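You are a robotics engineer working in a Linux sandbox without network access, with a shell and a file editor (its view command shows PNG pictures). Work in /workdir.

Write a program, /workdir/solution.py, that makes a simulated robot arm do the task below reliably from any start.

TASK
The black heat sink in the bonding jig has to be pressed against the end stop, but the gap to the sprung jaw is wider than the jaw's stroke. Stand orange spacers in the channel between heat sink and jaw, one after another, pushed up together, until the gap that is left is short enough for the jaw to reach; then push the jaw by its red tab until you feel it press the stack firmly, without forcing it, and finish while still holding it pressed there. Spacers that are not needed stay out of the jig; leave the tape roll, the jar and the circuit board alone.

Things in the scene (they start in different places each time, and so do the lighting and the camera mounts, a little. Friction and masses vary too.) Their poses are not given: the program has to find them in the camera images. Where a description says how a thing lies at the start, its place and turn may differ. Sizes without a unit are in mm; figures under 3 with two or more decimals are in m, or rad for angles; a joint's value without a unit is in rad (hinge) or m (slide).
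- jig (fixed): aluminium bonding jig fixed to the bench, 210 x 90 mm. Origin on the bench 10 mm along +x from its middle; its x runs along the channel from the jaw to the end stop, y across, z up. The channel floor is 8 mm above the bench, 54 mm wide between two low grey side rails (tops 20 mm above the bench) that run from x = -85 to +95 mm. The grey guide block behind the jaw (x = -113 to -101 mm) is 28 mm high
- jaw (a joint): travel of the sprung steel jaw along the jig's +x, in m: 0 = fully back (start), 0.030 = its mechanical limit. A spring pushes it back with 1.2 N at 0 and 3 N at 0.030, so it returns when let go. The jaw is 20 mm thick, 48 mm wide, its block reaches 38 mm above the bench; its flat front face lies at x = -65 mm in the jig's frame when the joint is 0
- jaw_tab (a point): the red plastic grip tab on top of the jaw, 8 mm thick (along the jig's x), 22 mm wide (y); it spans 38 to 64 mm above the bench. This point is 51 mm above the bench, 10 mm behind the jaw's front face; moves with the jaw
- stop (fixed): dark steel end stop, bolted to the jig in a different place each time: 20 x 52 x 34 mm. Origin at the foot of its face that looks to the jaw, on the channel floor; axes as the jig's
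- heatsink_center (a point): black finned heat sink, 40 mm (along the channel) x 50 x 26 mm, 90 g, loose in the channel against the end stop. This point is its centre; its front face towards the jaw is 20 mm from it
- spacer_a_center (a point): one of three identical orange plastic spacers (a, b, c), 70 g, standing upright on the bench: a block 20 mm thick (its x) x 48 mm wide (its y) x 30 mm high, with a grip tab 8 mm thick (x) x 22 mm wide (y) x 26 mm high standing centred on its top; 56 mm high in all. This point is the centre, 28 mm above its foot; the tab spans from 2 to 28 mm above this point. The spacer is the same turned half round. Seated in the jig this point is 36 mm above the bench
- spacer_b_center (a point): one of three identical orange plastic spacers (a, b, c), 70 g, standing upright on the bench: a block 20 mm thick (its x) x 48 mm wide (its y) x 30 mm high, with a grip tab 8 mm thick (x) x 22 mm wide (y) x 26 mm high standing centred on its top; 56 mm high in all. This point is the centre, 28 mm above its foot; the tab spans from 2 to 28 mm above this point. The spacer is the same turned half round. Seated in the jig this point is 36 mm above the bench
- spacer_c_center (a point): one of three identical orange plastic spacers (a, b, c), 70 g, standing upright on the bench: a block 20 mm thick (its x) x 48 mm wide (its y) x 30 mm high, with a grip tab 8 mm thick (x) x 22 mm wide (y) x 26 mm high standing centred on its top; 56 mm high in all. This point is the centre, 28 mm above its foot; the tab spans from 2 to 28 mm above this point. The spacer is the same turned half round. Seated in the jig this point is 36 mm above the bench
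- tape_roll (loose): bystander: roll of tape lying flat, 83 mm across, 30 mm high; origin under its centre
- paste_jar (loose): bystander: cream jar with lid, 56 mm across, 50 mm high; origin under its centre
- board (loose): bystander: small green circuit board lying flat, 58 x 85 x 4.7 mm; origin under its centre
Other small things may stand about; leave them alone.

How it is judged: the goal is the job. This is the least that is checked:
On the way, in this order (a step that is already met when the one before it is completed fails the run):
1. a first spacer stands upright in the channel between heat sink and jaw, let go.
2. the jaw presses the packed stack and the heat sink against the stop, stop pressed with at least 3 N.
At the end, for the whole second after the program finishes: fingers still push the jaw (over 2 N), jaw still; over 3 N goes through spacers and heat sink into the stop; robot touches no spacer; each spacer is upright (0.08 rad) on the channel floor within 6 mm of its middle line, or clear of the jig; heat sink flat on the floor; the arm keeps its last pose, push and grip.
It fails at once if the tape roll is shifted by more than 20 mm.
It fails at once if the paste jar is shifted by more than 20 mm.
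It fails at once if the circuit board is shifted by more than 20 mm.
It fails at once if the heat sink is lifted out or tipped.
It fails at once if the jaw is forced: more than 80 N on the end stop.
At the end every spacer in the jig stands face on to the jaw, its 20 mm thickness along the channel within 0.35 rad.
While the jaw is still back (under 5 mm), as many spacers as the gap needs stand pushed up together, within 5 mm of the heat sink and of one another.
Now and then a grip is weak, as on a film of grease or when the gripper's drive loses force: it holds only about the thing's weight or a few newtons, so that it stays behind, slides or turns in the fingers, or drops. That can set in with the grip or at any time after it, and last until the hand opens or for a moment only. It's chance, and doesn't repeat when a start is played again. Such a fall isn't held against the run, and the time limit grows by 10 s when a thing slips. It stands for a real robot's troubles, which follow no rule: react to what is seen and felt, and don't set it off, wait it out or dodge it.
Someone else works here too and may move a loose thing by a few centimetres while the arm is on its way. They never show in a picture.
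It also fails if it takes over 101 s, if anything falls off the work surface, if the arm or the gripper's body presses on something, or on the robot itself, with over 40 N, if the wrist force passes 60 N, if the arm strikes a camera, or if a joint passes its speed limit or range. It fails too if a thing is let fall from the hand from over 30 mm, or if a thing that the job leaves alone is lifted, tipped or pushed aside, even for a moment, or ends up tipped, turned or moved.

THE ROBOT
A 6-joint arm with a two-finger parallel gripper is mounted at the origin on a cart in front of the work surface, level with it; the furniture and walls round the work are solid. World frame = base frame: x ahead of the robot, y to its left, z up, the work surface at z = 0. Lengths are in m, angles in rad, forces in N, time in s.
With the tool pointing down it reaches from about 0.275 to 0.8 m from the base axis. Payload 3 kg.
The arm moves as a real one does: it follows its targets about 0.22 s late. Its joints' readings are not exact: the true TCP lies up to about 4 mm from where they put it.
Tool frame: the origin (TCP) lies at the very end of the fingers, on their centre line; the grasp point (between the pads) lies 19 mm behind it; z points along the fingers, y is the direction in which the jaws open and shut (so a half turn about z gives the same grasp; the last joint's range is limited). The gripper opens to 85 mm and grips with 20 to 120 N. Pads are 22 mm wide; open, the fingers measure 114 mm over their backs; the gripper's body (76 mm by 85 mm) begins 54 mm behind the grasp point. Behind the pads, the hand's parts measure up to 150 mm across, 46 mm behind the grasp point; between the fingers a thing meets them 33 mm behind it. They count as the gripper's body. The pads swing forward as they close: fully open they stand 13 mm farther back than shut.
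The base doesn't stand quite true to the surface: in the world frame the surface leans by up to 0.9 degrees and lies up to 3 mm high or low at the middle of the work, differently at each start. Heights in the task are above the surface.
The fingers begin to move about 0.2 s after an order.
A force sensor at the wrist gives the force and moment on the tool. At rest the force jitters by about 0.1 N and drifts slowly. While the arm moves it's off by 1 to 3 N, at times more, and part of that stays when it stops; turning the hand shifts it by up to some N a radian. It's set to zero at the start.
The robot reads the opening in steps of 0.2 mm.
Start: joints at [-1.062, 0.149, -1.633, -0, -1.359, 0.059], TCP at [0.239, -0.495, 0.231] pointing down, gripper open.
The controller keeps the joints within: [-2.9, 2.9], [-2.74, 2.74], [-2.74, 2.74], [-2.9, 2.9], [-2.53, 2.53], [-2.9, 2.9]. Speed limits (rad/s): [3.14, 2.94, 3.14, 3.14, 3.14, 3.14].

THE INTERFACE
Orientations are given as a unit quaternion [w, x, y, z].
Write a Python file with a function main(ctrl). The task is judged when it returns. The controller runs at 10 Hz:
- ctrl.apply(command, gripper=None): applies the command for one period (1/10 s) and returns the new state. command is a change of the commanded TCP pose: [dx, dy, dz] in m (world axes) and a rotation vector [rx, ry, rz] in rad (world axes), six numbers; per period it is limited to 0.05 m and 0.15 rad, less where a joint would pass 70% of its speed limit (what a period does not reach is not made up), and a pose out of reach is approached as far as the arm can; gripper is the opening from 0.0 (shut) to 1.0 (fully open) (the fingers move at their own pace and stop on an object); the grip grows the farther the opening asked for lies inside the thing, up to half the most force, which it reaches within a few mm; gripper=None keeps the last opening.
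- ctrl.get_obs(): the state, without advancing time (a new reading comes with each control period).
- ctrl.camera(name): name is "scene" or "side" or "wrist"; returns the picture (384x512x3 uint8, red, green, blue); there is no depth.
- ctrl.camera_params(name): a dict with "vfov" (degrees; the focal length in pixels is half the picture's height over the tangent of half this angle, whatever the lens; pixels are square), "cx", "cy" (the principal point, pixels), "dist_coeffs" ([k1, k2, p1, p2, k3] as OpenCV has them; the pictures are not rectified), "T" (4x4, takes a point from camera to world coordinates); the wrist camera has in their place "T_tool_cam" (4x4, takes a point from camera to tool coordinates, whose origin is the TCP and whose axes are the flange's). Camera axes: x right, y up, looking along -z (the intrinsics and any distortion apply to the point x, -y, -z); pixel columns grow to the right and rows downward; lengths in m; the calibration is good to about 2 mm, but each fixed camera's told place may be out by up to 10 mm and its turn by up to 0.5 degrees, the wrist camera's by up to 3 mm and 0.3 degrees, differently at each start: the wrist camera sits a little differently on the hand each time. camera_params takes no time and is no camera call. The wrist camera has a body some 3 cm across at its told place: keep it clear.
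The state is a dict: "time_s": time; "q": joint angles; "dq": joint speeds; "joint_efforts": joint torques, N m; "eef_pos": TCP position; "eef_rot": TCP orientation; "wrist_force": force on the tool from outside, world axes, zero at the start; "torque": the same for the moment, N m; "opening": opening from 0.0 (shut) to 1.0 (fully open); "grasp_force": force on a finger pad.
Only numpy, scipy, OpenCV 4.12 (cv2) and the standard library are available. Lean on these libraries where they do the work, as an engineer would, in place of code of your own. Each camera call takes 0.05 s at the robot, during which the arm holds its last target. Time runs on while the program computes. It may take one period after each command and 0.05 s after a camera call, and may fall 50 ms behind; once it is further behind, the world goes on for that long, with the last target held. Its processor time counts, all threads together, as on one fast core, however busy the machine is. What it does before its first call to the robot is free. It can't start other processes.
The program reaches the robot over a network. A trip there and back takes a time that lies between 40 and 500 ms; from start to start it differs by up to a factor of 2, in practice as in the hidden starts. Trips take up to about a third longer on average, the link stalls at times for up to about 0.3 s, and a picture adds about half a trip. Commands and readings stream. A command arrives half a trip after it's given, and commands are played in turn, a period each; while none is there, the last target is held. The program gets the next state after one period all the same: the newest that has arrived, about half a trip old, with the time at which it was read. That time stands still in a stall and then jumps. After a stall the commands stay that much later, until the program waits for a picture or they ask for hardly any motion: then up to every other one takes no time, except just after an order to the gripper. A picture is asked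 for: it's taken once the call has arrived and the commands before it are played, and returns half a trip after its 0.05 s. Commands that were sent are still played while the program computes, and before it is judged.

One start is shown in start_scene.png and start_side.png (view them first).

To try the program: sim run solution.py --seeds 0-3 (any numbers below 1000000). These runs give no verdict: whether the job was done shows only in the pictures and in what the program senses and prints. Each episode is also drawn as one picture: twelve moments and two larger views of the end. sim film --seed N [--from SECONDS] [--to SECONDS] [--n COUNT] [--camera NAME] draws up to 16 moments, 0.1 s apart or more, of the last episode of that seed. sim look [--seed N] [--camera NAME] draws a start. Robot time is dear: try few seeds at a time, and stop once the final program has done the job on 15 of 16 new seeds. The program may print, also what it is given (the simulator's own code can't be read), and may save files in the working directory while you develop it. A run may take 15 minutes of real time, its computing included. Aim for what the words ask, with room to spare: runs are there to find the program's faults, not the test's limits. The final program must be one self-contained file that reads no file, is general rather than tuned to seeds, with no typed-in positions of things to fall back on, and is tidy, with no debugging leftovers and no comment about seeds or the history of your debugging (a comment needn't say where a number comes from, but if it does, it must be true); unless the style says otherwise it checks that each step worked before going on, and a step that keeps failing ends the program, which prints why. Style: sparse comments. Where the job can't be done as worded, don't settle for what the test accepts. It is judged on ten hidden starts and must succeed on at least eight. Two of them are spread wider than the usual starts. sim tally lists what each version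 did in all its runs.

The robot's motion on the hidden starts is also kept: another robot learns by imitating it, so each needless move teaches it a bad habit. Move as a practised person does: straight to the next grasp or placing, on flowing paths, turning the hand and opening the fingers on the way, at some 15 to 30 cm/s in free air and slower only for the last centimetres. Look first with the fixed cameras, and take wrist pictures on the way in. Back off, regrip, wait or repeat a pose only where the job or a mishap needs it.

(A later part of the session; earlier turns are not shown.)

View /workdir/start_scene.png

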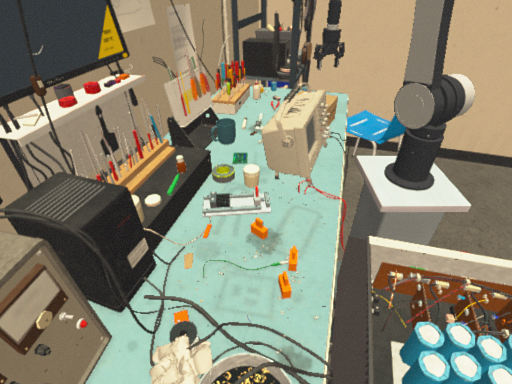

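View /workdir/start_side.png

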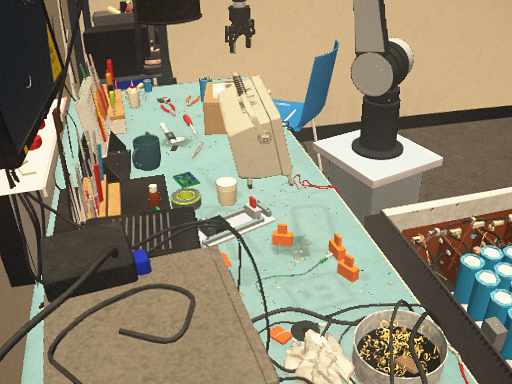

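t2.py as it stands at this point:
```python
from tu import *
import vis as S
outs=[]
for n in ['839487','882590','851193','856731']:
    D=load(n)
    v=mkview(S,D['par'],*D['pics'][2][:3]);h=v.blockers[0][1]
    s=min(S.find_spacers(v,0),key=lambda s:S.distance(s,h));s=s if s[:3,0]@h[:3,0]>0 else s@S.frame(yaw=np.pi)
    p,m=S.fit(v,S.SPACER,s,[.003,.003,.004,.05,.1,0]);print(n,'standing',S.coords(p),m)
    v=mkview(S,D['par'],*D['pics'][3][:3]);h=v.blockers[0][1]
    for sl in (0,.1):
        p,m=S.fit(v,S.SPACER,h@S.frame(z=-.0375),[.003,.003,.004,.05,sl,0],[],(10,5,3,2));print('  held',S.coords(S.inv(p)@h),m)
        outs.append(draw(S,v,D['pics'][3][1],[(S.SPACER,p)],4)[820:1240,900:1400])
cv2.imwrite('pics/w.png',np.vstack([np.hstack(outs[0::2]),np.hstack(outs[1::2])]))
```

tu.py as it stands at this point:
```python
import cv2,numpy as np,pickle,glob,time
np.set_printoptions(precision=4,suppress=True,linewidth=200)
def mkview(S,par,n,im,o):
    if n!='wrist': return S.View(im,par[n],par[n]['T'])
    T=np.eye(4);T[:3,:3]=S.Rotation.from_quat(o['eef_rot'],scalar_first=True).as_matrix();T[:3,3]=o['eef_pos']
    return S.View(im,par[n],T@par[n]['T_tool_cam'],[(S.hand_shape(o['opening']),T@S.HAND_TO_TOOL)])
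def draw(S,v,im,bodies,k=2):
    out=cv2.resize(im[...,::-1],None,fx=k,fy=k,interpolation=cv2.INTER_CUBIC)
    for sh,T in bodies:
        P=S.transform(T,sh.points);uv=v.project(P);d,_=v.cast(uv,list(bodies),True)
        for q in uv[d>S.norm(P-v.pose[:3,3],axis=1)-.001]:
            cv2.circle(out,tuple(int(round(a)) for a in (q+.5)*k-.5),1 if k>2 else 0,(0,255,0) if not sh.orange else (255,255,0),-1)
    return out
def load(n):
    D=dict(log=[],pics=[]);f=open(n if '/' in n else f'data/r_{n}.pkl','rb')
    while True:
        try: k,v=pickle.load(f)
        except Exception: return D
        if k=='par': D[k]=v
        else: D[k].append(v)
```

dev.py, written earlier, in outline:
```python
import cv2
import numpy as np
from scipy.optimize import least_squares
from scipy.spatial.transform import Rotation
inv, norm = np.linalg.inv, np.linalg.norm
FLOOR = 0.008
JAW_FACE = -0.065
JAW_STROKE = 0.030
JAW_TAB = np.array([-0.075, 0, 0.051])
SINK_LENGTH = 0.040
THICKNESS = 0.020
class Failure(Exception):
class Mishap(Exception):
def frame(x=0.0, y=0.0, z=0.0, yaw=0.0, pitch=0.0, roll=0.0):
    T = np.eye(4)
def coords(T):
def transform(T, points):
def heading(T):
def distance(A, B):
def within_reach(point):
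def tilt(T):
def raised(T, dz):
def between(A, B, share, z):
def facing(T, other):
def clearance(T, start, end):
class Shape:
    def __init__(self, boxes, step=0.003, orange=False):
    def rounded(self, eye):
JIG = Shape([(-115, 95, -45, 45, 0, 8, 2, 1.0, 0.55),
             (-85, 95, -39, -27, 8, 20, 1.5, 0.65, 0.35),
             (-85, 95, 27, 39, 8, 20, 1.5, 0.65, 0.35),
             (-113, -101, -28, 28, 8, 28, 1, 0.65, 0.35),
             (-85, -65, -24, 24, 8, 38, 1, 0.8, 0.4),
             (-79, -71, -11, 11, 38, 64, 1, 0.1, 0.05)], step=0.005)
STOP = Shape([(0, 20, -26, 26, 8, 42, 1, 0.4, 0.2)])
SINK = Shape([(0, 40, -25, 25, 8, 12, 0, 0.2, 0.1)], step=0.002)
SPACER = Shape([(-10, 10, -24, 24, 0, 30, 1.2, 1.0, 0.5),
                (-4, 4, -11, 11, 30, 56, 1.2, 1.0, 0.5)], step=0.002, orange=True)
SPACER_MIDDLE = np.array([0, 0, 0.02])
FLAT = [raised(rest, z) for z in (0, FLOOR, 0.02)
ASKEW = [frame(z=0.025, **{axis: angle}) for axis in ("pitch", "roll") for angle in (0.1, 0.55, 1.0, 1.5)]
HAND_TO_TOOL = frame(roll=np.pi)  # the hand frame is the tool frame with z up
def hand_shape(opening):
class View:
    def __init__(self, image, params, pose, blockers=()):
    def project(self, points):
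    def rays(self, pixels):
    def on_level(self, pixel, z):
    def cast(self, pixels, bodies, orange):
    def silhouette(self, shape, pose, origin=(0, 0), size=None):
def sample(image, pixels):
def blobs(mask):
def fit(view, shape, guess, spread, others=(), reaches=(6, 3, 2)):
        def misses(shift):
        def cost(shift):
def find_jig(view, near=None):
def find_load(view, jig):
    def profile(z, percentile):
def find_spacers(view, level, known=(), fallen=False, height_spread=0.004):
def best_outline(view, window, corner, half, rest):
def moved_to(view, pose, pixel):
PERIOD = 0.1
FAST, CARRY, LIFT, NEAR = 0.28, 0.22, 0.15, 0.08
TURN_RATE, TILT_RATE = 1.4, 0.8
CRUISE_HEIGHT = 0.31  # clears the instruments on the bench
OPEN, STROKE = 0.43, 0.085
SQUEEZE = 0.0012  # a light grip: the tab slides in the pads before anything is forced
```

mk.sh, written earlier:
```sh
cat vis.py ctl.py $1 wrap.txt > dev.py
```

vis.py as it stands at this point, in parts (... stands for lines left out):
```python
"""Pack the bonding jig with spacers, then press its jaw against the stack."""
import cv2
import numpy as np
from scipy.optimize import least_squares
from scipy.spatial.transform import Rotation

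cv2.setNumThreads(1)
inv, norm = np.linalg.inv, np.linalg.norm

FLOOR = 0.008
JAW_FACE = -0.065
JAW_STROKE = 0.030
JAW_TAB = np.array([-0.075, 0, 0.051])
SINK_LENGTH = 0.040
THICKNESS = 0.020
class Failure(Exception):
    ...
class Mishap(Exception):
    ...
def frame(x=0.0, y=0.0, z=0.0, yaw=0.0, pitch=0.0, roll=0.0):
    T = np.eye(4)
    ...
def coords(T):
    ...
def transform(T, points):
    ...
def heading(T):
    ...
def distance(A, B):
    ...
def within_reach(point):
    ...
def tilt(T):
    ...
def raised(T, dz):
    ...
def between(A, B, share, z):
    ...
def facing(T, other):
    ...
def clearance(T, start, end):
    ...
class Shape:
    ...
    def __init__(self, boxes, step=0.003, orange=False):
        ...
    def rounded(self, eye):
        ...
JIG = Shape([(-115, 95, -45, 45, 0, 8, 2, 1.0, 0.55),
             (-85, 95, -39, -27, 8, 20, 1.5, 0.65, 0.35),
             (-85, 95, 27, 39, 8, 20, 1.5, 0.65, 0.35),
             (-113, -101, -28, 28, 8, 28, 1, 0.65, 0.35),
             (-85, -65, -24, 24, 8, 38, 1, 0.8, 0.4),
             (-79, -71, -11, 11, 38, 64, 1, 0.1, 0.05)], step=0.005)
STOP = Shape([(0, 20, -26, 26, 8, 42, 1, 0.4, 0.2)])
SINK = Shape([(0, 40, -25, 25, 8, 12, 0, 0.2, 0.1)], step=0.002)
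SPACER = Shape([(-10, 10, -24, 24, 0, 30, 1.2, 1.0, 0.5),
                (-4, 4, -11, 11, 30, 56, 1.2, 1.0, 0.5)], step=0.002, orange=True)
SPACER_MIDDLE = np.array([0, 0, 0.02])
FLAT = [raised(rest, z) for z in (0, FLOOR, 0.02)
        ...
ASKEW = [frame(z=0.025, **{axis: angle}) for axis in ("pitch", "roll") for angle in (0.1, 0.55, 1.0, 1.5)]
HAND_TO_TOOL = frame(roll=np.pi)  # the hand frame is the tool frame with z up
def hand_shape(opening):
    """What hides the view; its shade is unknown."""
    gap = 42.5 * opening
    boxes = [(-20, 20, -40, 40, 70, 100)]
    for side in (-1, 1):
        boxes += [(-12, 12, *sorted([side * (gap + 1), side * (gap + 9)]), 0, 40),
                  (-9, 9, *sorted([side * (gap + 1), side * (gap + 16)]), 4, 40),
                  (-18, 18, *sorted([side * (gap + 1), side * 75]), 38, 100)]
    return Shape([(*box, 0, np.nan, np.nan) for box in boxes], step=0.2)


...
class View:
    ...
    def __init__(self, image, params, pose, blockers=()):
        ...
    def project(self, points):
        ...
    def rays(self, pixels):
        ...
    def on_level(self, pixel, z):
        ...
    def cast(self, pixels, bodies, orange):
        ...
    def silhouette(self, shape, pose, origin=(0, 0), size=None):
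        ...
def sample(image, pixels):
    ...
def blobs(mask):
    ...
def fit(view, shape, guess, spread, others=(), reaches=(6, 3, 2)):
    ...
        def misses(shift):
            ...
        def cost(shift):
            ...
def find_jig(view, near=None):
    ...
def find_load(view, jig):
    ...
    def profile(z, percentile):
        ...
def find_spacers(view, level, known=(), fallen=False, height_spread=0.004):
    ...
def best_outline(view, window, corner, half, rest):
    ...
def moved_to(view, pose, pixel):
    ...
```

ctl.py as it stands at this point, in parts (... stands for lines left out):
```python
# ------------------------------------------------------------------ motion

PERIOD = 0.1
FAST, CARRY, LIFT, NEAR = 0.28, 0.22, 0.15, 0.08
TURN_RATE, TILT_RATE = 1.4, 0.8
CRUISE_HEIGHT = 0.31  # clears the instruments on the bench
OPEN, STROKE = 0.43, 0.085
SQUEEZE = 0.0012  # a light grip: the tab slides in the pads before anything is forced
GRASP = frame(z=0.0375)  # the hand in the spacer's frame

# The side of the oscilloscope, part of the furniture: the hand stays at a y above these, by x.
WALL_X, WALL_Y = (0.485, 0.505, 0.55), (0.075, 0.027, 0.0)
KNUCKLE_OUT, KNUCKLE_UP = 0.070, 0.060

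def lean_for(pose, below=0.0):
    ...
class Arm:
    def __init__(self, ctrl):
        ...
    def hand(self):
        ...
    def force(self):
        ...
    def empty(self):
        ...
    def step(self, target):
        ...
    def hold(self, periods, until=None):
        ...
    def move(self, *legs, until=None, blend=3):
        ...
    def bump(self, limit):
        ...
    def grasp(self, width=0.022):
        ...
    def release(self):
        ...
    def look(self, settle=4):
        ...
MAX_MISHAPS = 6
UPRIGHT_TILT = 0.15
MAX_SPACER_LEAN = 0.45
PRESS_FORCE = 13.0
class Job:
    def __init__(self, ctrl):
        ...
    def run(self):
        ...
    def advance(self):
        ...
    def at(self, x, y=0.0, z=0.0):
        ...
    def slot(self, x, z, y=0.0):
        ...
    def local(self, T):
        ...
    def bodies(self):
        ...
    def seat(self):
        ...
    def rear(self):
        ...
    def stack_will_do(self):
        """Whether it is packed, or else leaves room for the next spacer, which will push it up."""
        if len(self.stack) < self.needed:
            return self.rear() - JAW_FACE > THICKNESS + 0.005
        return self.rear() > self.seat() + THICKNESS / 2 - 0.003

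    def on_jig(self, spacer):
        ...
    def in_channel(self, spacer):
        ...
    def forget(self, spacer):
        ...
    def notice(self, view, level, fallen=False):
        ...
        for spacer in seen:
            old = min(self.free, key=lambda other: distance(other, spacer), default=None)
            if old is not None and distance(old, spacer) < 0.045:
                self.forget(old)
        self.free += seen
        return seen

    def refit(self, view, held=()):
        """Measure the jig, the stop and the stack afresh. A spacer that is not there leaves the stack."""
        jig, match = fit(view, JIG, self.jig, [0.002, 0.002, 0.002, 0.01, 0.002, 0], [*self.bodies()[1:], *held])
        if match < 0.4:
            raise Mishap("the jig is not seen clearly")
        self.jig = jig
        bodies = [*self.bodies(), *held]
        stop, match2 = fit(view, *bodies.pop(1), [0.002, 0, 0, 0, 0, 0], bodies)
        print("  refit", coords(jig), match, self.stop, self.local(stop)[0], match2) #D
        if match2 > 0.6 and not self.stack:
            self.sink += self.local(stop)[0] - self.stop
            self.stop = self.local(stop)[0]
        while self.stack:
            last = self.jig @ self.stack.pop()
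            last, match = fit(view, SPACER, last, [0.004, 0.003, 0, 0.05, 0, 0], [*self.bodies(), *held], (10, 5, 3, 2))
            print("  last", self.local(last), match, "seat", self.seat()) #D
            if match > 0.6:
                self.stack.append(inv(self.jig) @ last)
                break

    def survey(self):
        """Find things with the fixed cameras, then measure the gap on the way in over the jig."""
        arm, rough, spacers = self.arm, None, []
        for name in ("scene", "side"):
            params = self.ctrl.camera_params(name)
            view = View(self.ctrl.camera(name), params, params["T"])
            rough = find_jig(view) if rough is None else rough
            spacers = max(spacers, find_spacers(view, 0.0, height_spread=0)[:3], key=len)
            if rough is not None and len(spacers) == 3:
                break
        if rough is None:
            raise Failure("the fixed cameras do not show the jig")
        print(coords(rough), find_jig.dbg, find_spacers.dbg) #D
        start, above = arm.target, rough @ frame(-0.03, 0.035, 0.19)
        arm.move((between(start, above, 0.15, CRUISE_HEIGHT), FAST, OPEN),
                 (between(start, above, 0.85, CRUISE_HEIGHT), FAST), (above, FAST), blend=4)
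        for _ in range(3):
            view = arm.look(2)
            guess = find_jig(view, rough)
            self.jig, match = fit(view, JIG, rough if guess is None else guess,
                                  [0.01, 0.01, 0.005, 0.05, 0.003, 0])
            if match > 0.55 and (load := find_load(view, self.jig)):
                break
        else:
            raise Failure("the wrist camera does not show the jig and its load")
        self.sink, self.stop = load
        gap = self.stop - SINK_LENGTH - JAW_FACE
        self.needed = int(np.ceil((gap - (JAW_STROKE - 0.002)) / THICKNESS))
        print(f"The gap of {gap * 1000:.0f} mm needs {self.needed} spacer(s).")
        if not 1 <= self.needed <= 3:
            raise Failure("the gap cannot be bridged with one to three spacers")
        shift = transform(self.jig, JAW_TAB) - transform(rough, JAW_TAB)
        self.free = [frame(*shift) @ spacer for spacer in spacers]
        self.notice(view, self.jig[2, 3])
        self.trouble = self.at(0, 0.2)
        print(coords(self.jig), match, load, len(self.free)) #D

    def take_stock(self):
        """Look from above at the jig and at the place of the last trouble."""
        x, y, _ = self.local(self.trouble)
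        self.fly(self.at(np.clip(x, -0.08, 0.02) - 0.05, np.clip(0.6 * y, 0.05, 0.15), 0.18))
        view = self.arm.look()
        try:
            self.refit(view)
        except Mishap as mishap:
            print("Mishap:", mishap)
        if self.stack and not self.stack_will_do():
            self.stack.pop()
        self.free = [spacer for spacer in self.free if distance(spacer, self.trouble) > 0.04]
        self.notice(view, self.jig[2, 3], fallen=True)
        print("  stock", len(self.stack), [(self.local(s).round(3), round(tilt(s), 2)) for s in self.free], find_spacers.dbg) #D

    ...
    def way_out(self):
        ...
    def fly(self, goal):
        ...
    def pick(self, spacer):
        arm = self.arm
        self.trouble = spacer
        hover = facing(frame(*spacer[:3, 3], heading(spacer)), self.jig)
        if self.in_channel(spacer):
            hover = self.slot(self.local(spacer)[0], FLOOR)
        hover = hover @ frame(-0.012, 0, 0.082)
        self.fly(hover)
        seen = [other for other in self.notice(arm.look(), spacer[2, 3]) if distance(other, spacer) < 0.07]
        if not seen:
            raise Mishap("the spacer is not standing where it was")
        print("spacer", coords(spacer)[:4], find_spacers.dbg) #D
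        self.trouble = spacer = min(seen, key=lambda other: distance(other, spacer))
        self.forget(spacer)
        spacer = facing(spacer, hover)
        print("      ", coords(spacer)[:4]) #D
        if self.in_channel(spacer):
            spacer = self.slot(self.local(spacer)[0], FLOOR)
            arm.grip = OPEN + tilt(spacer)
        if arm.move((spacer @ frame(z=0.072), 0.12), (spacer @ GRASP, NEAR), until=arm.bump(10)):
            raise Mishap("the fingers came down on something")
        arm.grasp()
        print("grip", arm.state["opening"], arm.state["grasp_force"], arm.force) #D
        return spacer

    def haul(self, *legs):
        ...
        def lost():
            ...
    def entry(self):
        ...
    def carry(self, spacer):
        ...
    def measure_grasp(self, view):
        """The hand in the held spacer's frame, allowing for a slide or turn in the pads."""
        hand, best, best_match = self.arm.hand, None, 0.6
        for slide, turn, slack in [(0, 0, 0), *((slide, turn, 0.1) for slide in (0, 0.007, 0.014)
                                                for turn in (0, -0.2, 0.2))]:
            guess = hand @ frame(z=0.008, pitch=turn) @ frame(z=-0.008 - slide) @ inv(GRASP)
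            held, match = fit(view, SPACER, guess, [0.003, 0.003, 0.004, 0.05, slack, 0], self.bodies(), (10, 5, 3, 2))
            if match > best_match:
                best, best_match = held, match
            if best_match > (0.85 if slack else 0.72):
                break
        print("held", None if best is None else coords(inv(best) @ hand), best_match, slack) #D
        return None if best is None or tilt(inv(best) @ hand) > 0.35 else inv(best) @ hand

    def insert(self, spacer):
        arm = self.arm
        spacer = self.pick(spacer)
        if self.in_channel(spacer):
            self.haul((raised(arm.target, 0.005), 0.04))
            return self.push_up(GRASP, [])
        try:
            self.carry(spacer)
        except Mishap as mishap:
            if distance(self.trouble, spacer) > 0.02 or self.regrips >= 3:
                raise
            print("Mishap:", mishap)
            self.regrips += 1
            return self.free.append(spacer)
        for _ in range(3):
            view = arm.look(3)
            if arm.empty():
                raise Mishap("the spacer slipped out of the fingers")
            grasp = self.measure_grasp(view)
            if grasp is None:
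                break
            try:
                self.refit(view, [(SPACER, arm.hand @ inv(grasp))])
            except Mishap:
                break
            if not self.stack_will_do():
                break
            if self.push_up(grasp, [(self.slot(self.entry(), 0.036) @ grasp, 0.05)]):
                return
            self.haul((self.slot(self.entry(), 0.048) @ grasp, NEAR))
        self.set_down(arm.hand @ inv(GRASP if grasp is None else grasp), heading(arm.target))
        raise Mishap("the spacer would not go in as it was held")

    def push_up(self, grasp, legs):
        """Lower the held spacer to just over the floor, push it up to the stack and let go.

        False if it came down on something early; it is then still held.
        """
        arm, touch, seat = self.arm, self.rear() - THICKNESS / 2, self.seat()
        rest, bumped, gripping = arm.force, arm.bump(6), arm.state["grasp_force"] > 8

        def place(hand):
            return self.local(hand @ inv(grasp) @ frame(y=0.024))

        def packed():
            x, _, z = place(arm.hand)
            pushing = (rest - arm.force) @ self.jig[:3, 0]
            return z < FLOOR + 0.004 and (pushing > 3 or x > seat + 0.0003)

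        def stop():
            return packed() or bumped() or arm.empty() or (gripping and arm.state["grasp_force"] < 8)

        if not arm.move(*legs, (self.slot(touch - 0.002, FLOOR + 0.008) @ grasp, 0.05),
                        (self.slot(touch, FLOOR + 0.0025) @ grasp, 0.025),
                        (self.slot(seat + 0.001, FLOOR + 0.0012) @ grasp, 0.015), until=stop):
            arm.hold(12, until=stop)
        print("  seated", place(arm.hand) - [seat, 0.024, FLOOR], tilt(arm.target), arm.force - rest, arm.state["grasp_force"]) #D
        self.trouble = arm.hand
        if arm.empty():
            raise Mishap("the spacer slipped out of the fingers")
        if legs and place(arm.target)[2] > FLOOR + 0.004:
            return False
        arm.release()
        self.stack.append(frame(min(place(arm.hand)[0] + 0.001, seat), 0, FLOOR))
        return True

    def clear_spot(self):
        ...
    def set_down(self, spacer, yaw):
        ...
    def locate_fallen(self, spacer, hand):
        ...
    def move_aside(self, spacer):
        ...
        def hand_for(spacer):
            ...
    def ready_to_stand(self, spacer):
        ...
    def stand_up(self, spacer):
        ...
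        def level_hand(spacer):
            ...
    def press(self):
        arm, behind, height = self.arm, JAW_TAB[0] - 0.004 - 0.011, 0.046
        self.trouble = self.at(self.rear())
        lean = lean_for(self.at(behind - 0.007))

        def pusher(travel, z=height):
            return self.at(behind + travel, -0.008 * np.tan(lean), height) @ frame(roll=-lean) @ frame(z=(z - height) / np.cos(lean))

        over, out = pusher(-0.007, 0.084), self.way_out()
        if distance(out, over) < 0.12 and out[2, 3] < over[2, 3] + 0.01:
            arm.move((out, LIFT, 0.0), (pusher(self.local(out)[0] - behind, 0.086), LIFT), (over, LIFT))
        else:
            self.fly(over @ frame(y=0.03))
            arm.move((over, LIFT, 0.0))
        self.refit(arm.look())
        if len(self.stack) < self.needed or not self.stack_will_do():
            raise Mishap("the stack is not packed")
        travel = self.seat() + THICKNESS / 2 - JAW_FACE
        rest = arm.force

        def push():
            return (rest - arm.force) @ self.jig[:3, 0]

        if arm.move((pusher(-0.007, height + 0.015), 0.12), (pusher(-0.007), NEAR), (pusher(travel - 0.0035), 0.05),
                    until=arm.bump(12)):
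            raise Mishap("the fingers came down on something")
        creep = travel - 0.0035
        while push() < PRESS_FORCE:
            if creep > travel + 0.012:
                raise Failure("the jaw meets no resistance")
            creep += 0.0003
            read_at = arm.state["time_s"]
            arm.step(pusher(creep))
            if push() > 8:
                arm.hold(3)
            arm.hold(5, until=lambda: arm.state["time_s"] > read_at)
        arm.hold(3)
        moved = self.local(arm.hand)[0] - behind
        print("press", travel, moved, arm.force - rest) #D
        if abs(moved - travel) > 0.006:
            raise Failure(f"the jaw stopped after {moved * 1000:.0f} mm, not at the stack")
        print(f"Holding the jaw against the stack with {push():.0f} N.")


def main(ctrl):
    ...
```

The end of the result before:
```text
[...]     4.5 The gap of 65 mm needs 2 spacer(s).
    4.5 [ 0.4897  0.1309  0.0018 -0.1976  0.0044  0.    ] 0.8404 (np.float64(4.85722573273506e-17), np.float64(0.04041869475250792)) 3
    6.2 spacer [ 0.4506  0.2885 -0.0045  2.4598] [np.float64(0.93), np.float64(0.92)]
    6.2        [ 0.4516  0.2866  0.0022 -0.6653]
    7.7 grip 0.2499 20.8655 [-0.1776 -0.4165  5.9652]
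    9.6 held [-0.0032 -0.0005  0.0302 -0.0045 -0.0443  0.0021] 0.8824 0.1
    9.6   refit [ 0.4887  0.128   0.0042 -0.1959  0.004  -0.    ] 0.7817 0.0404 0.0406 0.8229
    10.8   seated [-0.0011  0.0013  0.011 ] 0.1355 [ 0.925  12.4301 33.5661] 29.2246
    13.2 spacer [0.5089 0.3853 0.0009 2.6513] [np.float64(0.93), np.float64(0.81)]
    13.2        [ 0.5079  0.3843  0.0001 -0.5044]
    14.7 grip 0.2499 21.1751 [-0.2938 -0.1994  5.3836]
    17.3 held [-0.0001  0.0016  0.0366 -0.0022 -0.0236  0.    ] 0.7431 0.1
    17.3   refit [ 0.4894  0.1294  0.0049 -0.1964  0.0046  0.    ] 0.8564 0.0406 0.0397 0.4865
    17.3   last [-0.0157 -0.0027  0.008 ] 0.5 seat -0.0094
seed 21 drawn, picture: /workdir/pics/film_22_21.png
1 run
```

```bash
cd /workdir; python t2.py >/dev/null; cp pics/w.png pics/w2.png; cat > t3.py <<'E'
from tu import *
import vis as S
D=load('106430');outs=[]
for k in (3,5):
    v=mkview(S,D['par'],*D['pics'][k][:3]);h=v.blockers[0][1]
    p=h@S.inv(S.frame(-0.0032,-0.0005,0.0302,-0.0045,-0.0443,0.0021)) if k==3 else h@S.inv(S.frame(-0.0001,0.0016,0.0366,-0.0022,-0.0236))
    outs.append(draw(S,v,D['pics'][k][1],[(S.SPACER,p)],5)[700:1600,1000:1900])
cv2.imwrite('pics/w.png',np.hstack(outs))
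c=D['pics'][0][2]['eef_pos']+np.cumsum([l[0][:3] for l in D['log']],axis=0)
for cc,(cmd,g,o) in zip(c,D['log']):
    if 7.5<o['time_s']<11.6: print('%.2f'%o['time_s'],cc,o['eef_pos'],round(g,2),o['wrist_force'].round(1),round(o['opening'],3),round(o['grasp_force'],1))
E
python t3.py
```

View /workdir/pics/w.png

View /workdir/pics/w2.png

```text
7.55 [0.4516 0.2867 0.0397] [0.4521 0.2866 0.0407] 0.24 [ 0.3 -0.   0. ] 0.331 0.0
7.65 [0.4516 0.2867 0.0397] [0.4521 0.2865 0.0407] 0.24 [-0.2 -0.4  6. ] 0.25 20.9
7.74 [0.4516 0.2867 0.0447] [0.452  0.2865 0.0407] 0.24 [-0.2 -0.4  6.1] 0.25 20.9
7.85 [0.4516 0.2867 0.0547] [0.4521 0.2865 0.0407] 0.24 [-0.1 -0.3  6. ] 0.25 20.9
7.95 [0.4526 0.2836 0.0688] [0.452  0.2866 0.0407] 0.24 [-0.2 -0.3  6. ] 0.25 20.9
8.04 [0.4558 0.2742 0.0804] [0.452  0.2865 0.0407] 0.24 [-0.1 -0.3  6.1] 0.25 20.9
8.15 [0.4612 0.2578 0.087 ] [0.4512 0.2859 0.0413] 0.24 [ 0.9  0.8 -1.6] 0.25 20.6
8.25 [0.468  0.2374 0.0896] [0.448  0.2827 0.0477] 0.24 [ 0.3  0.2 -1.7] 0.25 20.6
8.35 [0.4749 0.2165 0.0896] [0.4496 0.2794 0.0609] 0.24 [ 0.1 -0.4 -0.5] 0.25 20.6
8.45 [0.4799 0.1968 0.0896] [0.4541 0.2721 0.0731] 0.24 [-0.4  0.2 -0.4] 0.25 20.6
8.55 [0.4817 0.1792 0.0896] [0.4591 0.2582 0.0805] 0.24 [0.5 1.6 0.5] 0.25 20.6
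8.64 [0.4801 0.1636 0.0896] [0.4645 0.2421 0.084 ] 0.24 [ 0.3 -0.3 -2.2] 0.25 20.6
8.74 [0.4774 0.1501 0.0896] [0.4709 0.2232 0.086 ] 0.24 [-0.4 -0.3 -2.4] 0.25 20.6
8.85 [0.4757 0.1415 0.0896] [0.479  0.2042 0.0892] 0.24 [-0.4  0.3 -0.9] 0.25 20.6
8.95 [0.4749 0.1378 0.0896] [0.4822 0.1869 0.0905] 0.24 [ 0.7 -0.1 -0.7] 0.25 20.6
9.05 [0.4749 0.1378 0.0896] [0.4809 0.1704 0.0904] 0.24 [-0.1 -0.9 -0.9] 0.25 20.6
9.15 [0.4749 0.1378 0.0896] [0.4784 0.1565 0.0906] 0.24 [1.1 1.2 0. ] 0.25 20.6
9.24 [0.4749 0.1378 0.0896] [0.4765 0.1472 0.0907] 0.24 [-0.1  0.7 -1. ] 0.25 20.6
9.72 [0.4745 0.1375 0.088 ] [0.4751 0.1379 0.0901] 0.24 [-0.   0.2 -0.3] 0.25 20.6
9.82 [0.4737 0.137  0.0848] [0.475  0.1377 0.0901] 0.24 [-0.   0.4 -0.7] 0.25 20.6
9.92 [0.4725 0.1363 0.08  ] [0.4751 0.1373 0.0897] 0.24 [ 0.3  0.1 -0.6] 0.25 20.6
10.01 [0.4718 0.1357 0.0751] [0.4752 0.136  0.0884] 0.24 [ 0.3  0.4 -0.8] 0.25 20.6
10.12 [0.4717 0.1352 0.0703] [0.4749 0.1335 0.0854] 0.24 [ 0.3 -0.3  0.2] 0.25 20.6
10.21 [0.4724 0.135  0.0654] [0.474  0.1331 0.0817] 0.24 [ 0.3 -0.6 -0.1] 0.25 20.6
10.32 [0.4734 0.1348 0.0605] [0.4729 0.1337 0.0773] 0.24 [-0.2  0.  -0.7] 0.25 20.6
10.41 [0.4743 0.1346 0.056 ] [0.4732 0.1345 0.0748] 0.24 [-0.2  0.5 -0.3] 0.25 20.6
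10.52 [0.4752 0.1344 0.0525] [0.4743 0.1352 0.0712] 0.24 [-0.3 -0.6 -0.6] 0.25 20.6
10.62 [0.476  0.1343 0.0498] [0.4746 0.1351 0.0654] 0.24 [ 0.5  0.7 -0.4] 0.25 20.6
10.71 [0.477  0.1341 0.048 ] [0.4746 0.1349 0.06  ] 0.24 [-0.  -0.1 -0.2] 0.25 20.6
10.81 [0.4776 0.1339 0.0469] [0.4762 0.1355 0.0563] 0.24 [ 1.2 12.6 33.4] 0.25 29.2
10.92 [0.4776 0.1339 0.0469] [0.4778 0.1364 0.0542] 0.43 [ 1.3 12.8 40.5] 0.25 41.7
11.02 [0.4776 0.1339 0.0469] [0.479  0.1365 0.0533] 0.43 [-2.6 16.9 54.5] 0.25 48.4
11.12 [0.4776 0.1339 0.0469] [0.4798 0.1369 0.0522] 0.43 [-1.8 13.7 58.1] 0.25 55.0
11.22 [0.4775 0.1346 0.0519] [0.4787 0.1361 0.05  ] 0.43 [-0.5  0.4 -1.3] 0.361 0.0
11.31 [0.4774 0.1359 0.0618] [0.4778 0.1358 0.0482] 0.43 [0.5 1.5 5.9] 0.429 3.3
11.42 [0.4772 0.1387 0.0763] [0.4778 0.1357 0.0481] 0.43 [0.3 2.3 7.5] 0.429 3.8
11.52 [0.4778 0.1501 0.0868] [0.4768 0.1352 0.0485] 0.43 [0.5 2.1 1.6] 0.429 1.3
```

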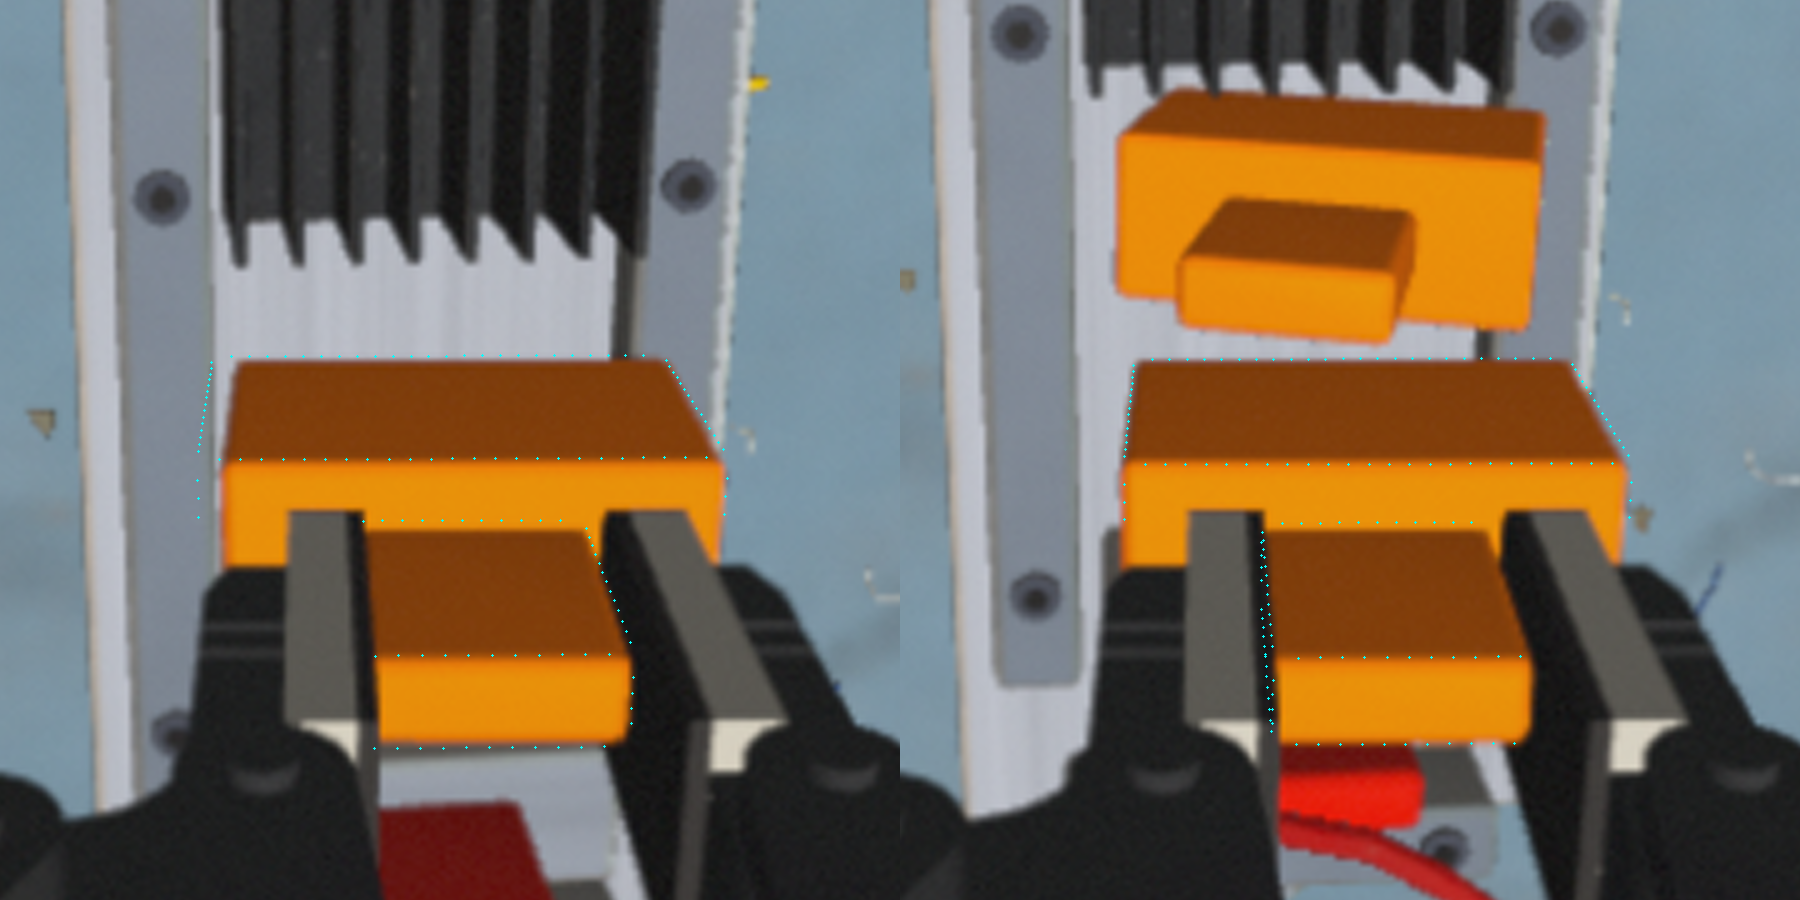

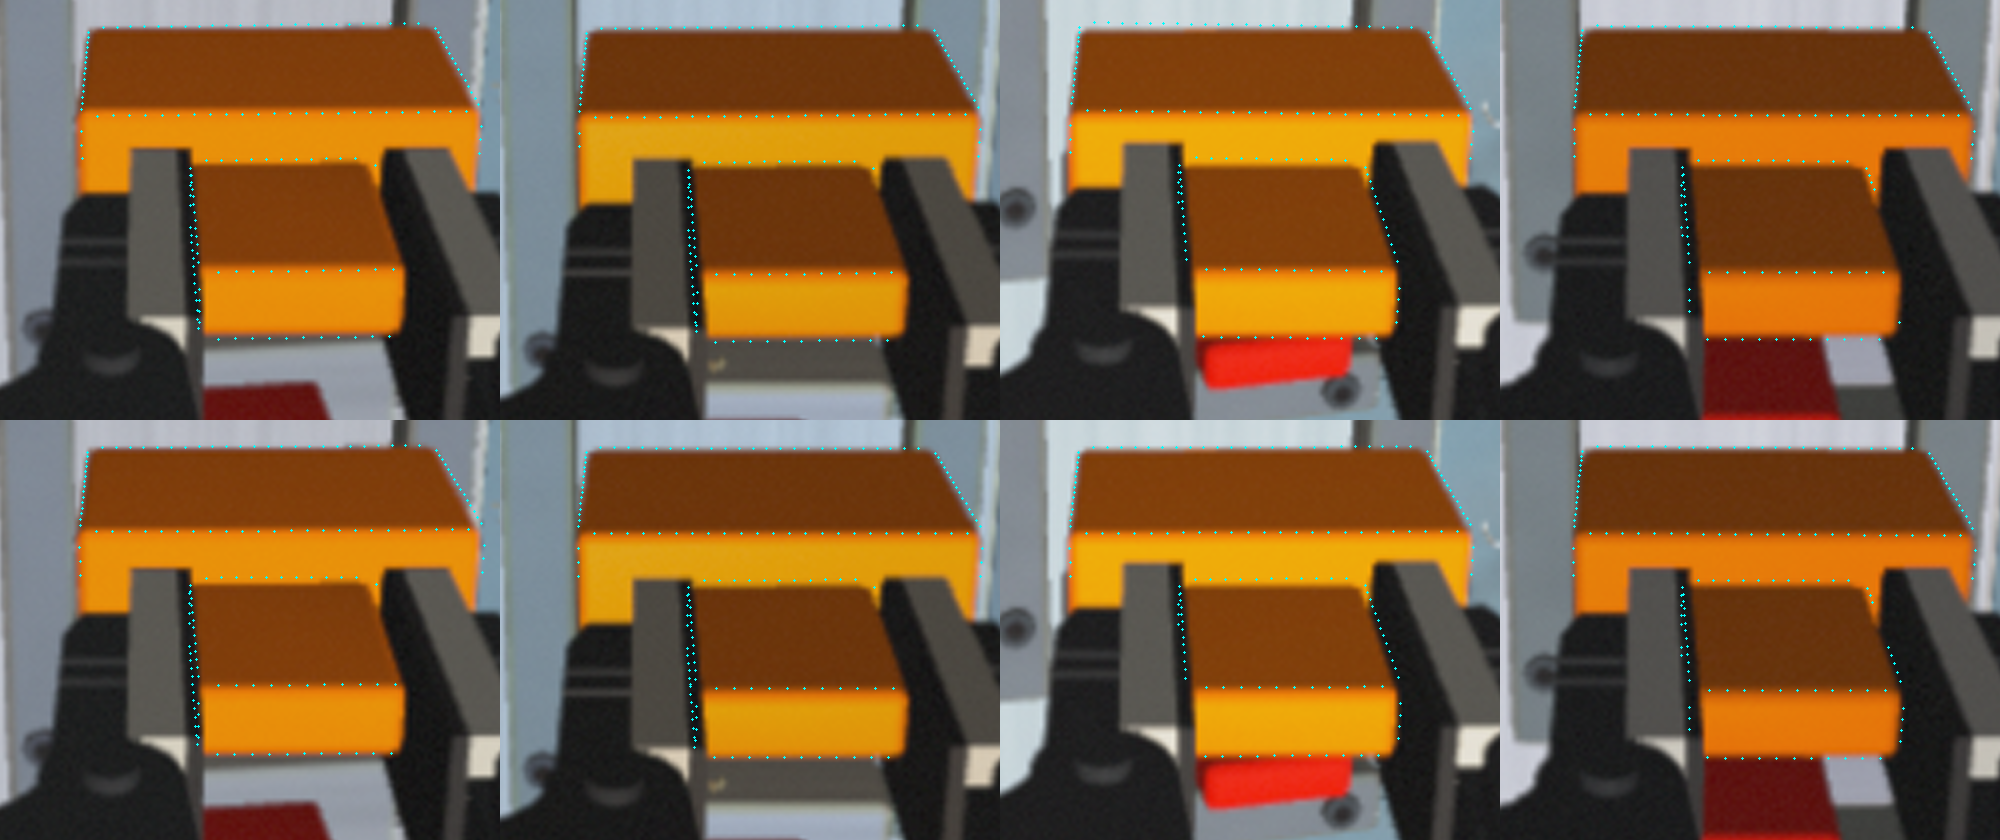

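```bash
cd /workdir; python - <<'E'
s=open('vis.py').read()
s=s.replace("side * (gap + 1), side * (gap + 9)","side * (gap - 3), side * (gap + 9)")
open('vis.py','w').write(s)
s=open('ctl.py').read()
def rep(a,b):
    global s
    assert a in s,a
    s=s.replace(a,b)
rep("SQUEEZE = 0.0012  # a light grip: the tab slides in the pads before anything is forced","SQUEEZE = 0.0016  # about 30 N on the pads")
rep("0.01, 0.002, 0]","0.01, 0, 0]")
a=s.index('        hand, best, best_match');b=s.index('    def insert(')
s=s[:a]+'''        hand, best, best_match = self.arm.hand, None, 0.7
        for turn, slide in itertools.product((0, -0.2, 0.2), (0, 0.007, 0.014)):
            guess = hand @ frame(z=0.008, pitch=turn) @ frame(z=-0.008 - slide) @ inv(GRASP)
            held, match = fit(view, SPACER, guess, [0.003, 0.003, 0.004, 0.05, 0.05, 0], self.bodies(), (10, 5, 3, 2))
            grasp = inv(held) @ hand
            if match > best_match and grasp[2, 3] > GRASP[2, 3] - 0.005 and tilt(grasp) < 0.35:
                best, best_match = grasp, match
            if best_match > 0.8:
                break
        print("held", None if best is None else coords(best), best_match, turn, slide) #D
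        return best

'''+s[b:]
rep('''            try:
                self.refit(view, [(SPACER, arm.hand @ inv(grasp))])
            except Mishap:
                break
            if not self.stack_will_do():
                break
''','''            if not (self.refit(view, [(SPACER, arm.hand @ inv(grasp))]) and self.stack_will_do()):
                break
''')
a=s.index('    def refit(');b=s.index('    def survey(')
s=s[:a]+'''    def refit(self, view, held=()):
        """Measure the jig and the stack afresh. False unless all is as it should be.

        A spacer that is not seen standing in its place leaves the stack.
        """
        jig, match = fit(view, JIG, self.jig, [0.002, 0.002, 0.002, 0.01, 0, 0], [*self.bodies()[1:], *held])
        print("  refit", coords(jig)[:4], match) #D
        if match < 0.4:
            return False
        self.jig, count = jig, len(self.stack)
        if not self.stack:
            jig_body, stop_body, sink_body = self.bodies()
            stop, match = fit(view, *stop_body, [0.002, 0, 0, 0, 0, 0], [jig_body, sink_body, *held])
            print("  stop", self.stop, self.local(stop)[0], match) #D
            if match > 0.6:
                self.sink += self.local(stop)[0] - self.stop
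                self.stop = self.local(stop)[0]
        while self.stack:
            last = self.jig @ self.stack.pop()
            last, match = fit(view, SPACER, last, [0.004, 0.003, 0, 0.05, 0, 0.03],
                              [*self.bodies(), *held], (10, 5, 3, 2))
            print("  last", self.local(last)[:2], tilt(last), match, "seat", self.seat()) #D
            if match > 0.62 and tilt(last) < 0.08:
                self.stack.append(inv(self.jig) @ last)
                break
        return len(self.stack) == count

'''+s[b:]
rep('''        try:
            self.refit(view)
        except Mishap as mishap:
            print("Mishap:", mishap)
''','''        self.refit(view)
''')
rep('''        self.refit(arm.look())
        if len(self.stack) < self.needed or not self.stack_will_do():''','''        if not (self.refit(arm.look()) and self.stack_will_do()):''')
rep("self.seat() + THICKNESS / 2 - 0.003\n","self.seat() + THICKNESS / 2 - 0.0035\n")
rep("if legs and place(arm.target)[2] > FLOOR + 0.004:","if legs and place(arm.hand)[2] > FLOOR + 0.004:")
rep("self.slot(seat + 0.001, FLOOR","self.slot(seat + 0.0007, FLOOR")
rep("x > seat + 0.0003","x > seat + 0.0002")
rep('''        hover = facing(frame(*spacer[:3, 3], heading(spacer)), self.jig)
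''','''        level = max(spacer[2, 3], self.jig[2, 3] - 0.002)
        hover = facing(frame(*spacer[:2, 3], level, heading(spacer)), self.jig)
''')
rep("self.notice(arm.look(), spacer[2, 3])","self.notice(arm.look(), level)")
open('ctl.py','w').write(s)
s=open('vis.py').read().replace("import cv2\n","import itertools\n\nimport cv2\n");open('vis.py','w').write(s)
E
sh mk.sh; cat > t4.py <<'E'
from tu import *
import dev as S, os
for f in sorted(glob.glob('data/r_*'),key=os.path.getmtime):
    D=load(f)
    for k,p in enumerate(D['pics']):
        if p[0]=='wrist' and p[2]['grasp_force']>10:
            v=mkview(S,D['par'],*p[:3]);h=v.blockers[0][1]
            class A: hand=h
            class J:
                arm=A
                def bodies(s): return []
            print(f,k,end=' ');S.Job.measure_grasp(J(),v)
D=load('106430');v=mkview(S,D['par'],*D['pics'][5][:3]);j=S.frame(0.4894,0.1294,0.0049,-0.1964,0.0046)
p,m=S.fit(v,S.SPACER,j@S.frame(-.0095,0,.008),[0.004, 0.003, 0, 0.05, 0, 0.03],[(S.JIG,j)],(10,5,3,2));print(S.coords(S.inv(j)@p),m)
E
python t4.py
```

```text
data/r_744533.pkl 3 held [-0.0005 -0.      0.0336  0.0033 -0.0224 -0.0001] 1.0 0 0
data/r_744533.pkl 4 held [-0.0001  0.0001  0.0343  0.0063 -0.0206 -0.0001] 0.8666666666666667 0 0
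data/r_138326.pkl 3 held [-0.0002  0.0015  0.0365  0.0027 -0.0235 -0.    ] 0.9629629629629629 0 0
data/r_138326.pkl 4 held [-0.0002  0.0015  0.0366  0.0031 -0.0231  0.    ] 0.9722222222222222 0 0
data/r_138326.pkl 5 held [-0.0001  0.0014  0.0366  0.0024 -0.0228  0.    ] 0.9722222222222222 0 0
data/r_129226.pkl 3 held [ 0.0003  0.0017  0.0347  0.0048 -0.0063 -0.    ] 1.0 0 0
data/r_102986.pkl 3 held [ 0.0029  0.0008  0.0375 -0.0034 -0.0114  0.    ] 0.9886363636363636 0 0
data/r_102986.pkl 5 held [ 0.001   0.0008  0.0327  0.0113 -0.0128 -0.0001] 1.0 0 0
data/r_106598.pkl 3 held [ 0.0003  0.0006  0.0365 -0.0174  0.0016 -0.    ] 1.0 0 0
data/r_106598.pkl 5 held [ 0.0006  0.0007  0.0334  0.0017 -0.0178 -0.    ] 1.0 0 0
data/r_851193.pkl 3 held [ 0.0005  0.0004  0.0377 -0.0029 -0.0184  0.    ] 0.9134615384615384 0 0
data/r_856731.pkl 3 held [ 0.001   0.0008  0.0383  0.0056 -0.0097 -0.0001] 1.0 0 0
data/r_856731.pkl 5 held [ 0.0008  0.0009  0.0359 -0.0006 -0.0083 -0.    ] 0.989010989010989 0 0
data/r_839487.pkl 3 held [ 0.0002  0.0016  0.0375 -0.0052 -0.0217  0.0001] 0.9166666666666666 0 0
data/r_839487.pkl 5 held [-0.0004  0.0016  0.0367 -0.0007 -0.0209 -0.    ] 0.9345794392523364 0 0
data/r_882590.pkl 3 held [ 0.0004  0.0014  0.0373  0.0011 -0.0185 -0.    ] 0.9351851851851852 0 0
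data/r_882590.pkl 5 held [-0.0008  0.0016  0.0367  0.0004 -0.0085 -0.    ] 0.9345794392523364 0 0
data/r_882590.pkl 7 held [ 0.0001  0.0013  0.0371  0.0006 -0.0219 -0.    ] 0.9907407407407407 0 0
data/r_106430.pkl 3 held [ 0.0002  0.0016  0.0375 -0.0028 -0.0221  0.    ] 0.9351851851851852 0 0
data/r_106430.pkl 5 held [-0.0001  0.0016  0.0368 -0.0028 -0.0236  0.    ] 0.8785046728971962 0 0
data/r_125186.pkl 3 held [-0.0002  0.001   0.0366  0.001  -0.0244 -0.    ] 0.9439252336448598 0 0
data/r_125186.pkl 7 held [-0.0001  0.0011  0.0377 -0.008  -0.0235  0.0002] 0.9345794392523364 0 0
data/r_125186.pkl 9 held [-0.0001  0.0009  0.0367  0.0051 -0.0243 -0.0001] 0.9439252336448598 0 0
data/r_126831.pkl 5 held [-0.0002 -0.      0.036   0.0021 -0.025  -0.0001] 0.9339622641509434 0 0
data/r_126831.pkl 7 held [-0.0003  0.0001  0.0347  0.0083 -0.0247 -0.0002] 0.8958333333333334 0 0
data/r_126831.pkl 14 held [-0.0015 -0.0002  0.0366 -0.0005 -0.0251  0.    ] 0.9439252336448598 0 0
[-0.0161 -0.0082  0.008  -0.0373 -0.0001 -0.2396] 0.7581699346405228
```

```bash
cd /workdir; sh mk.sh inj2.py; cp dev.py d3.py; echo 'WHEN=2;WHERE=lambda s:s.slot(s.entry()-.001,.014)' >> d3.py
cat > inj3.py <<'E'

_push=Job.push_up
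def push_up(self,grasp,legs):
    r=_push(self,grasp,legs)
    if not hasattr(self,'n'):
        self.n=1;arm=self.arm;x=self.sink
        arm.move((self.way_out(),.1,0.),(self.at(x+.012,0,.085),.1),(self.at(x+.012,0,.054),.1),(self.at(x-.03,0,.05),.06),(self.at(x-.03,0,.09),.1))
        raise Mishap('injected')
    return r
Job.push_up=push_up
E
sh mk.sh inj3.py; cp dev.py d4.py
sim run d3.py --seeds 21 > o3 & sim run d4.py --seeds 3 > o2; wait; cat o3 o2
```

```text
seed 21: ran (36.09 s, 1.23 s of it while the program computed)
  peaks (forces smoothed over 0.04 s; joint_speed as a share of its limit): {'wrist_N': 24.04, 'joint_speed': 0.34}
  printed:
    0.0 data/r_334577.pkl
    0.8 [ 0.4892  0.1163  0.     -0.2166  0.      0.    ] (np.float64(0.7027369373371976), np.float64(0.3708272296228352)) [np.float64(0.9), np.float64(0.86), np.float64(0.98)]
    4.4 The gap of 65 mm needs 2 spacer(s).
    4.5 [ 0.4896  0.1308  0.002  -0.1974  0.0039 -0.    ] 0.8437 (np.float64(4.85722573273506e-17), np.float64(0.040452705933880284)) 3
    6.1 spacer [ 0.4506  0.2885 -0.0044  2.4609] [np.float64(0.92), np.float64(0.93)]
    6.1        [ 0.4516  0.2865  0.0022 -0.6639]
    7.6 grip 0.2472 28.3847 [ 0.1064 -0.3131  6.3826]
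    9.5 held [ 0.0003  0.0016  0.0376 -0.0022 -0.0205  0.    ] 0.9346 0 0
    9.5   refit [ 0.4888  0.1293  0.0045 -0.1968] 0.799
    9.5   stop 0.0405 0.0406 0.8125
    11.5   seated [-0.0002 -0.0003  0.0011] 0.1218 [-3.1559  1.3644 -0.6924] 28.0625
    13.9 spacer [0.5088 0.3853 0.0006 2.6517] [np.float64(0.93), np.float64(0.87)]
    13.9        [ 0.5074  0.3844 -0.0004 -0.5033]
    15.5 grip 0.2472 29.2212 [ 0.2279 -0.1335  6.8412]
    16.2 Mishap: the spacer slipped out of the fingers
    17.4 spacer [ 0.5074  0.3844 -0.0004 -0.5033] [np.float64(0.93), np.float64(0.88)]
    17.4        [ 0.5029  0.3791  0.0006 -0.5077]
    18.9 grip 0.2472 28.6243 [ 0.0127 -0.193   5.4127]
    21.2 held [-0.0007  0.0015  0.0372 -0.0082 -0.0219  0.0002] 0.9533 0 0
    21.3   refit [ 0.489   0.1296  0.0049 -0.1974] 0.8563
    21.3   last [-0.0101  0.0023] 0.0191 0.8599 seat -0.0094
    23.0 Mishap: injected
    24.5   refit [ 0.4891  0.1294  0.0052 -0.2013] 0.7762
    24.5   last [-0.0102  0.002 ] 0.0316 0.9762 seat -0.0094
    24.6   stock 1 [(array([-0.095,  0.281, -0.006]), np.float64(0.0)), (array([-0.036,  0.   ,  0.007]), np.float64(0.0))] [np.float64(0.87), np.float64(0.95)]
    25.9 spacer [0.4542 0.1368 0.0123 2.9143] [np.float64(0.9)]
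    25.9        [ 0.454   0.1369  0.0108 -0.2151]
    27.4 grip 0.2499 19.7611 [-0.7401  0.1848  7.6293]
    29.4   seated [ 0.0002 -0.0006  0.0017] 0.08 [ -0.1701  -0.5321 -10.7522] 25.7268
    31.4   refit [ 0.489   0.1299  0.0048 -0.1977] 0.687
    31.5   last [-0.0314  0.0005] 0.0302 0.9172 seat -0.0294
    34.7 press 0.0256 0.0252 [-19.525   -2.3427  13.7979]
    34.7 Holding the jaw against the stack with 19 N.
seed 21 drawn, picture: /workdir/pics/film_23_21.png
1 run
seed 3: ran (68.39 s, 2.93 s of it while the program computed)
  peaks (forces smoothed over 0.04 s; joint_speed as a share of its limit): {'wrist_N': 21.47, 'joint_speed': 0.53}; upsets: ['spacer_a was moved 25 mm at 3.9 s']
  printed:
    0.0 data/r_378986.pkl
    0.7 [0.5628 0.1657 0.     0.1834 0.     0.    ] (np.float64(0.6670430651685356), np.float64(0.48759023983801864)) [np.float64(0.83), np.float64(0.87), np.float64(0.9)]
    4.5 The gap of 83 mm needs 3 spacer(s).
    4.5 [ 0.5554  0.1651 -0.003   0.1811 -0.0028  0.    ] 0.8135 (np.float64(0.018000000000000065), np.float64(0.058294447466059385)) 3
    6.1 spacer [ 0.4716  0.3087 -0.0058  0.1601] [np.float64(0.97), np.float64(0.99), np.float64(0.97)]
    6.1        [ 0.4719  0.3061 -0.0021  0.1466]
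    7.5 grip 0.2526 12.6664 [-1.2992 -2.3017  8.9487]
    9.4 held [ 0.0007  0.0009  0.0382  0.0007 -0.0008  0.    ] 1.0 0 0
    9.5   refit [ 0.5536  0.1632 -0.002   0.1781] 0.6923
    9.5   stop 0.0583 0.0588 0.7067
    10.8   seated [-0.0034 -0.0006  0.0011] 0.0008 [-2.8059 -0.1263 13.5694] 28.7008
    13.4 Mishap: injected
    14.6   refit [ 0.554   0.1635 -0.0013  0.177 ] 0.7343
    14.6   last [0.0093 0.0046] 0.005 0.2171 seat 0.0088
    15.1   stock 0 [(array([-0.007,  0.199, -0.002]), np.float64(0.0)), (array([-0.031,  0.237, -0.002]), np.float64(0.0)), (array([-0.008, -0.002,  0.014]), np.float64(1.57))] [np.float64(0.87), np.float64(0.99), np.float64(0.87)]
    16.3   fallen [-0.0075 -0.0017  0.0142] 1.5272 1.0
    24.6 spacer [ 0.5116  0.3582 -0.0029  2.9075] [np.float64(0.97), np.float64(0.93)]
    24.6        [ 0.5117  0.3565 -0.0023 -0.2446]
    26.1 grip 0.2472 28.4806 [-1.4778  1.0773  5.853 ]
    28.4 held [ 0.0003  0.0009  0.0373 -0.      0.0003 -0.    ] 1.0 0 0
    28.4   refit [ 0.5534  0.1631 -0.0031  0.179 ] 0.7754
    28.4   stop 0.0588 0.0589 0.7273
    29.8   seated [-0.0023 -0.0001  0.002 ] 0.0003 [-3.2605 -1.4109 15.1942] 29.668
    32.2 spacer [ 0.4823  0.3893 -0.0033  2.4151] [np.float64(0.95)]
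    32.2        [ 0.4815  0.3907 -0.0027 -0.7251]
    33.6 grip 0.2499 22.6084 [-2.0111 -2.5185  8.7683]
    34.2 Mishap: the spacer slipped out of the fingers
    35.3 spacer [ 0.4815  0.3907 -0.0027 -0.7251] [np.float64(0.95)]
    35.3        [ 0.4782  0.386  -0.0019 -0.697 ]
    36.7 grip 0.2526 12.8633 [-1.6617 -1.3982  8.01  ]
    38.9 held [-0.0008  0.0008  0.0379  0.0036 -0.005  -0.    ] 0.9633 0 0
    38.9   refit [ 0.5544  0.1637 -0.0014  0.1767] 0.7352
    38.9   last [ 0.0074 -0.0012] 0.0224 0.8983 seat 0.0089
    40.4   seated [-0.001  -0.0002  0.0011] 0.005 [-3.6019 -1.5518  0.8387] 27.8468
    40.7 Mishap: no spacer in sight
    42.2   refit [ 0.5532  0.1632 -0.0024  0.1773] 0.8026
    42.3   last [-0.0129 -0.0007] 0.0109 0.9762 seat -0.0111
    43.1   stock 2 [(array([-0.075,  0.204,  0.01 ]), np.float64(1.57))] [np.float64(0.83)]
    45.1   fallen [-0.0728  0.2028  0.0081] 1.5708 0.75
    55.5 spacer [ 0.4551  0.311  -0.0026  1.8059] [np.float64(0.95)]
    55.5        [ 0.4521  0.3107 -0.0028 -1.3184]
    56.9 grip 0.2526 13.1006 [-3.311  -1.2698  8.912 ]
    59.2 held [ 0.0006  0.0007  0.0375  0.0026 -0.0146 -0.    ] 0.9905 0 0
    59.3   refit [ 0.5536  0.1631 -0.0023  0.1813] 0.7463
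    59.3   last [-0.0132 -0.0007] 0.0112 0.95 seat -0.0111
    61.1   seated [-0.0003  0.0006  0.0011] 0.0146 [-3.7758 -1.2799  3.437 ] 28.1126
    63.0   refit [ 0.5537  0.1642 -0.0025  0.1818] 0.7829
    63.0   last [-0.0325 -0.0009] 0.0215 1.0 seat -0.0311
    67.0 press 0.0239 0.0241 [-14.7011   1.4817  11.8062]
    67.0 Holding the jaw against the stack with 14 N.
seed 3 drawn, picture: /workdir/pics/film_24_3.png
1 run
```

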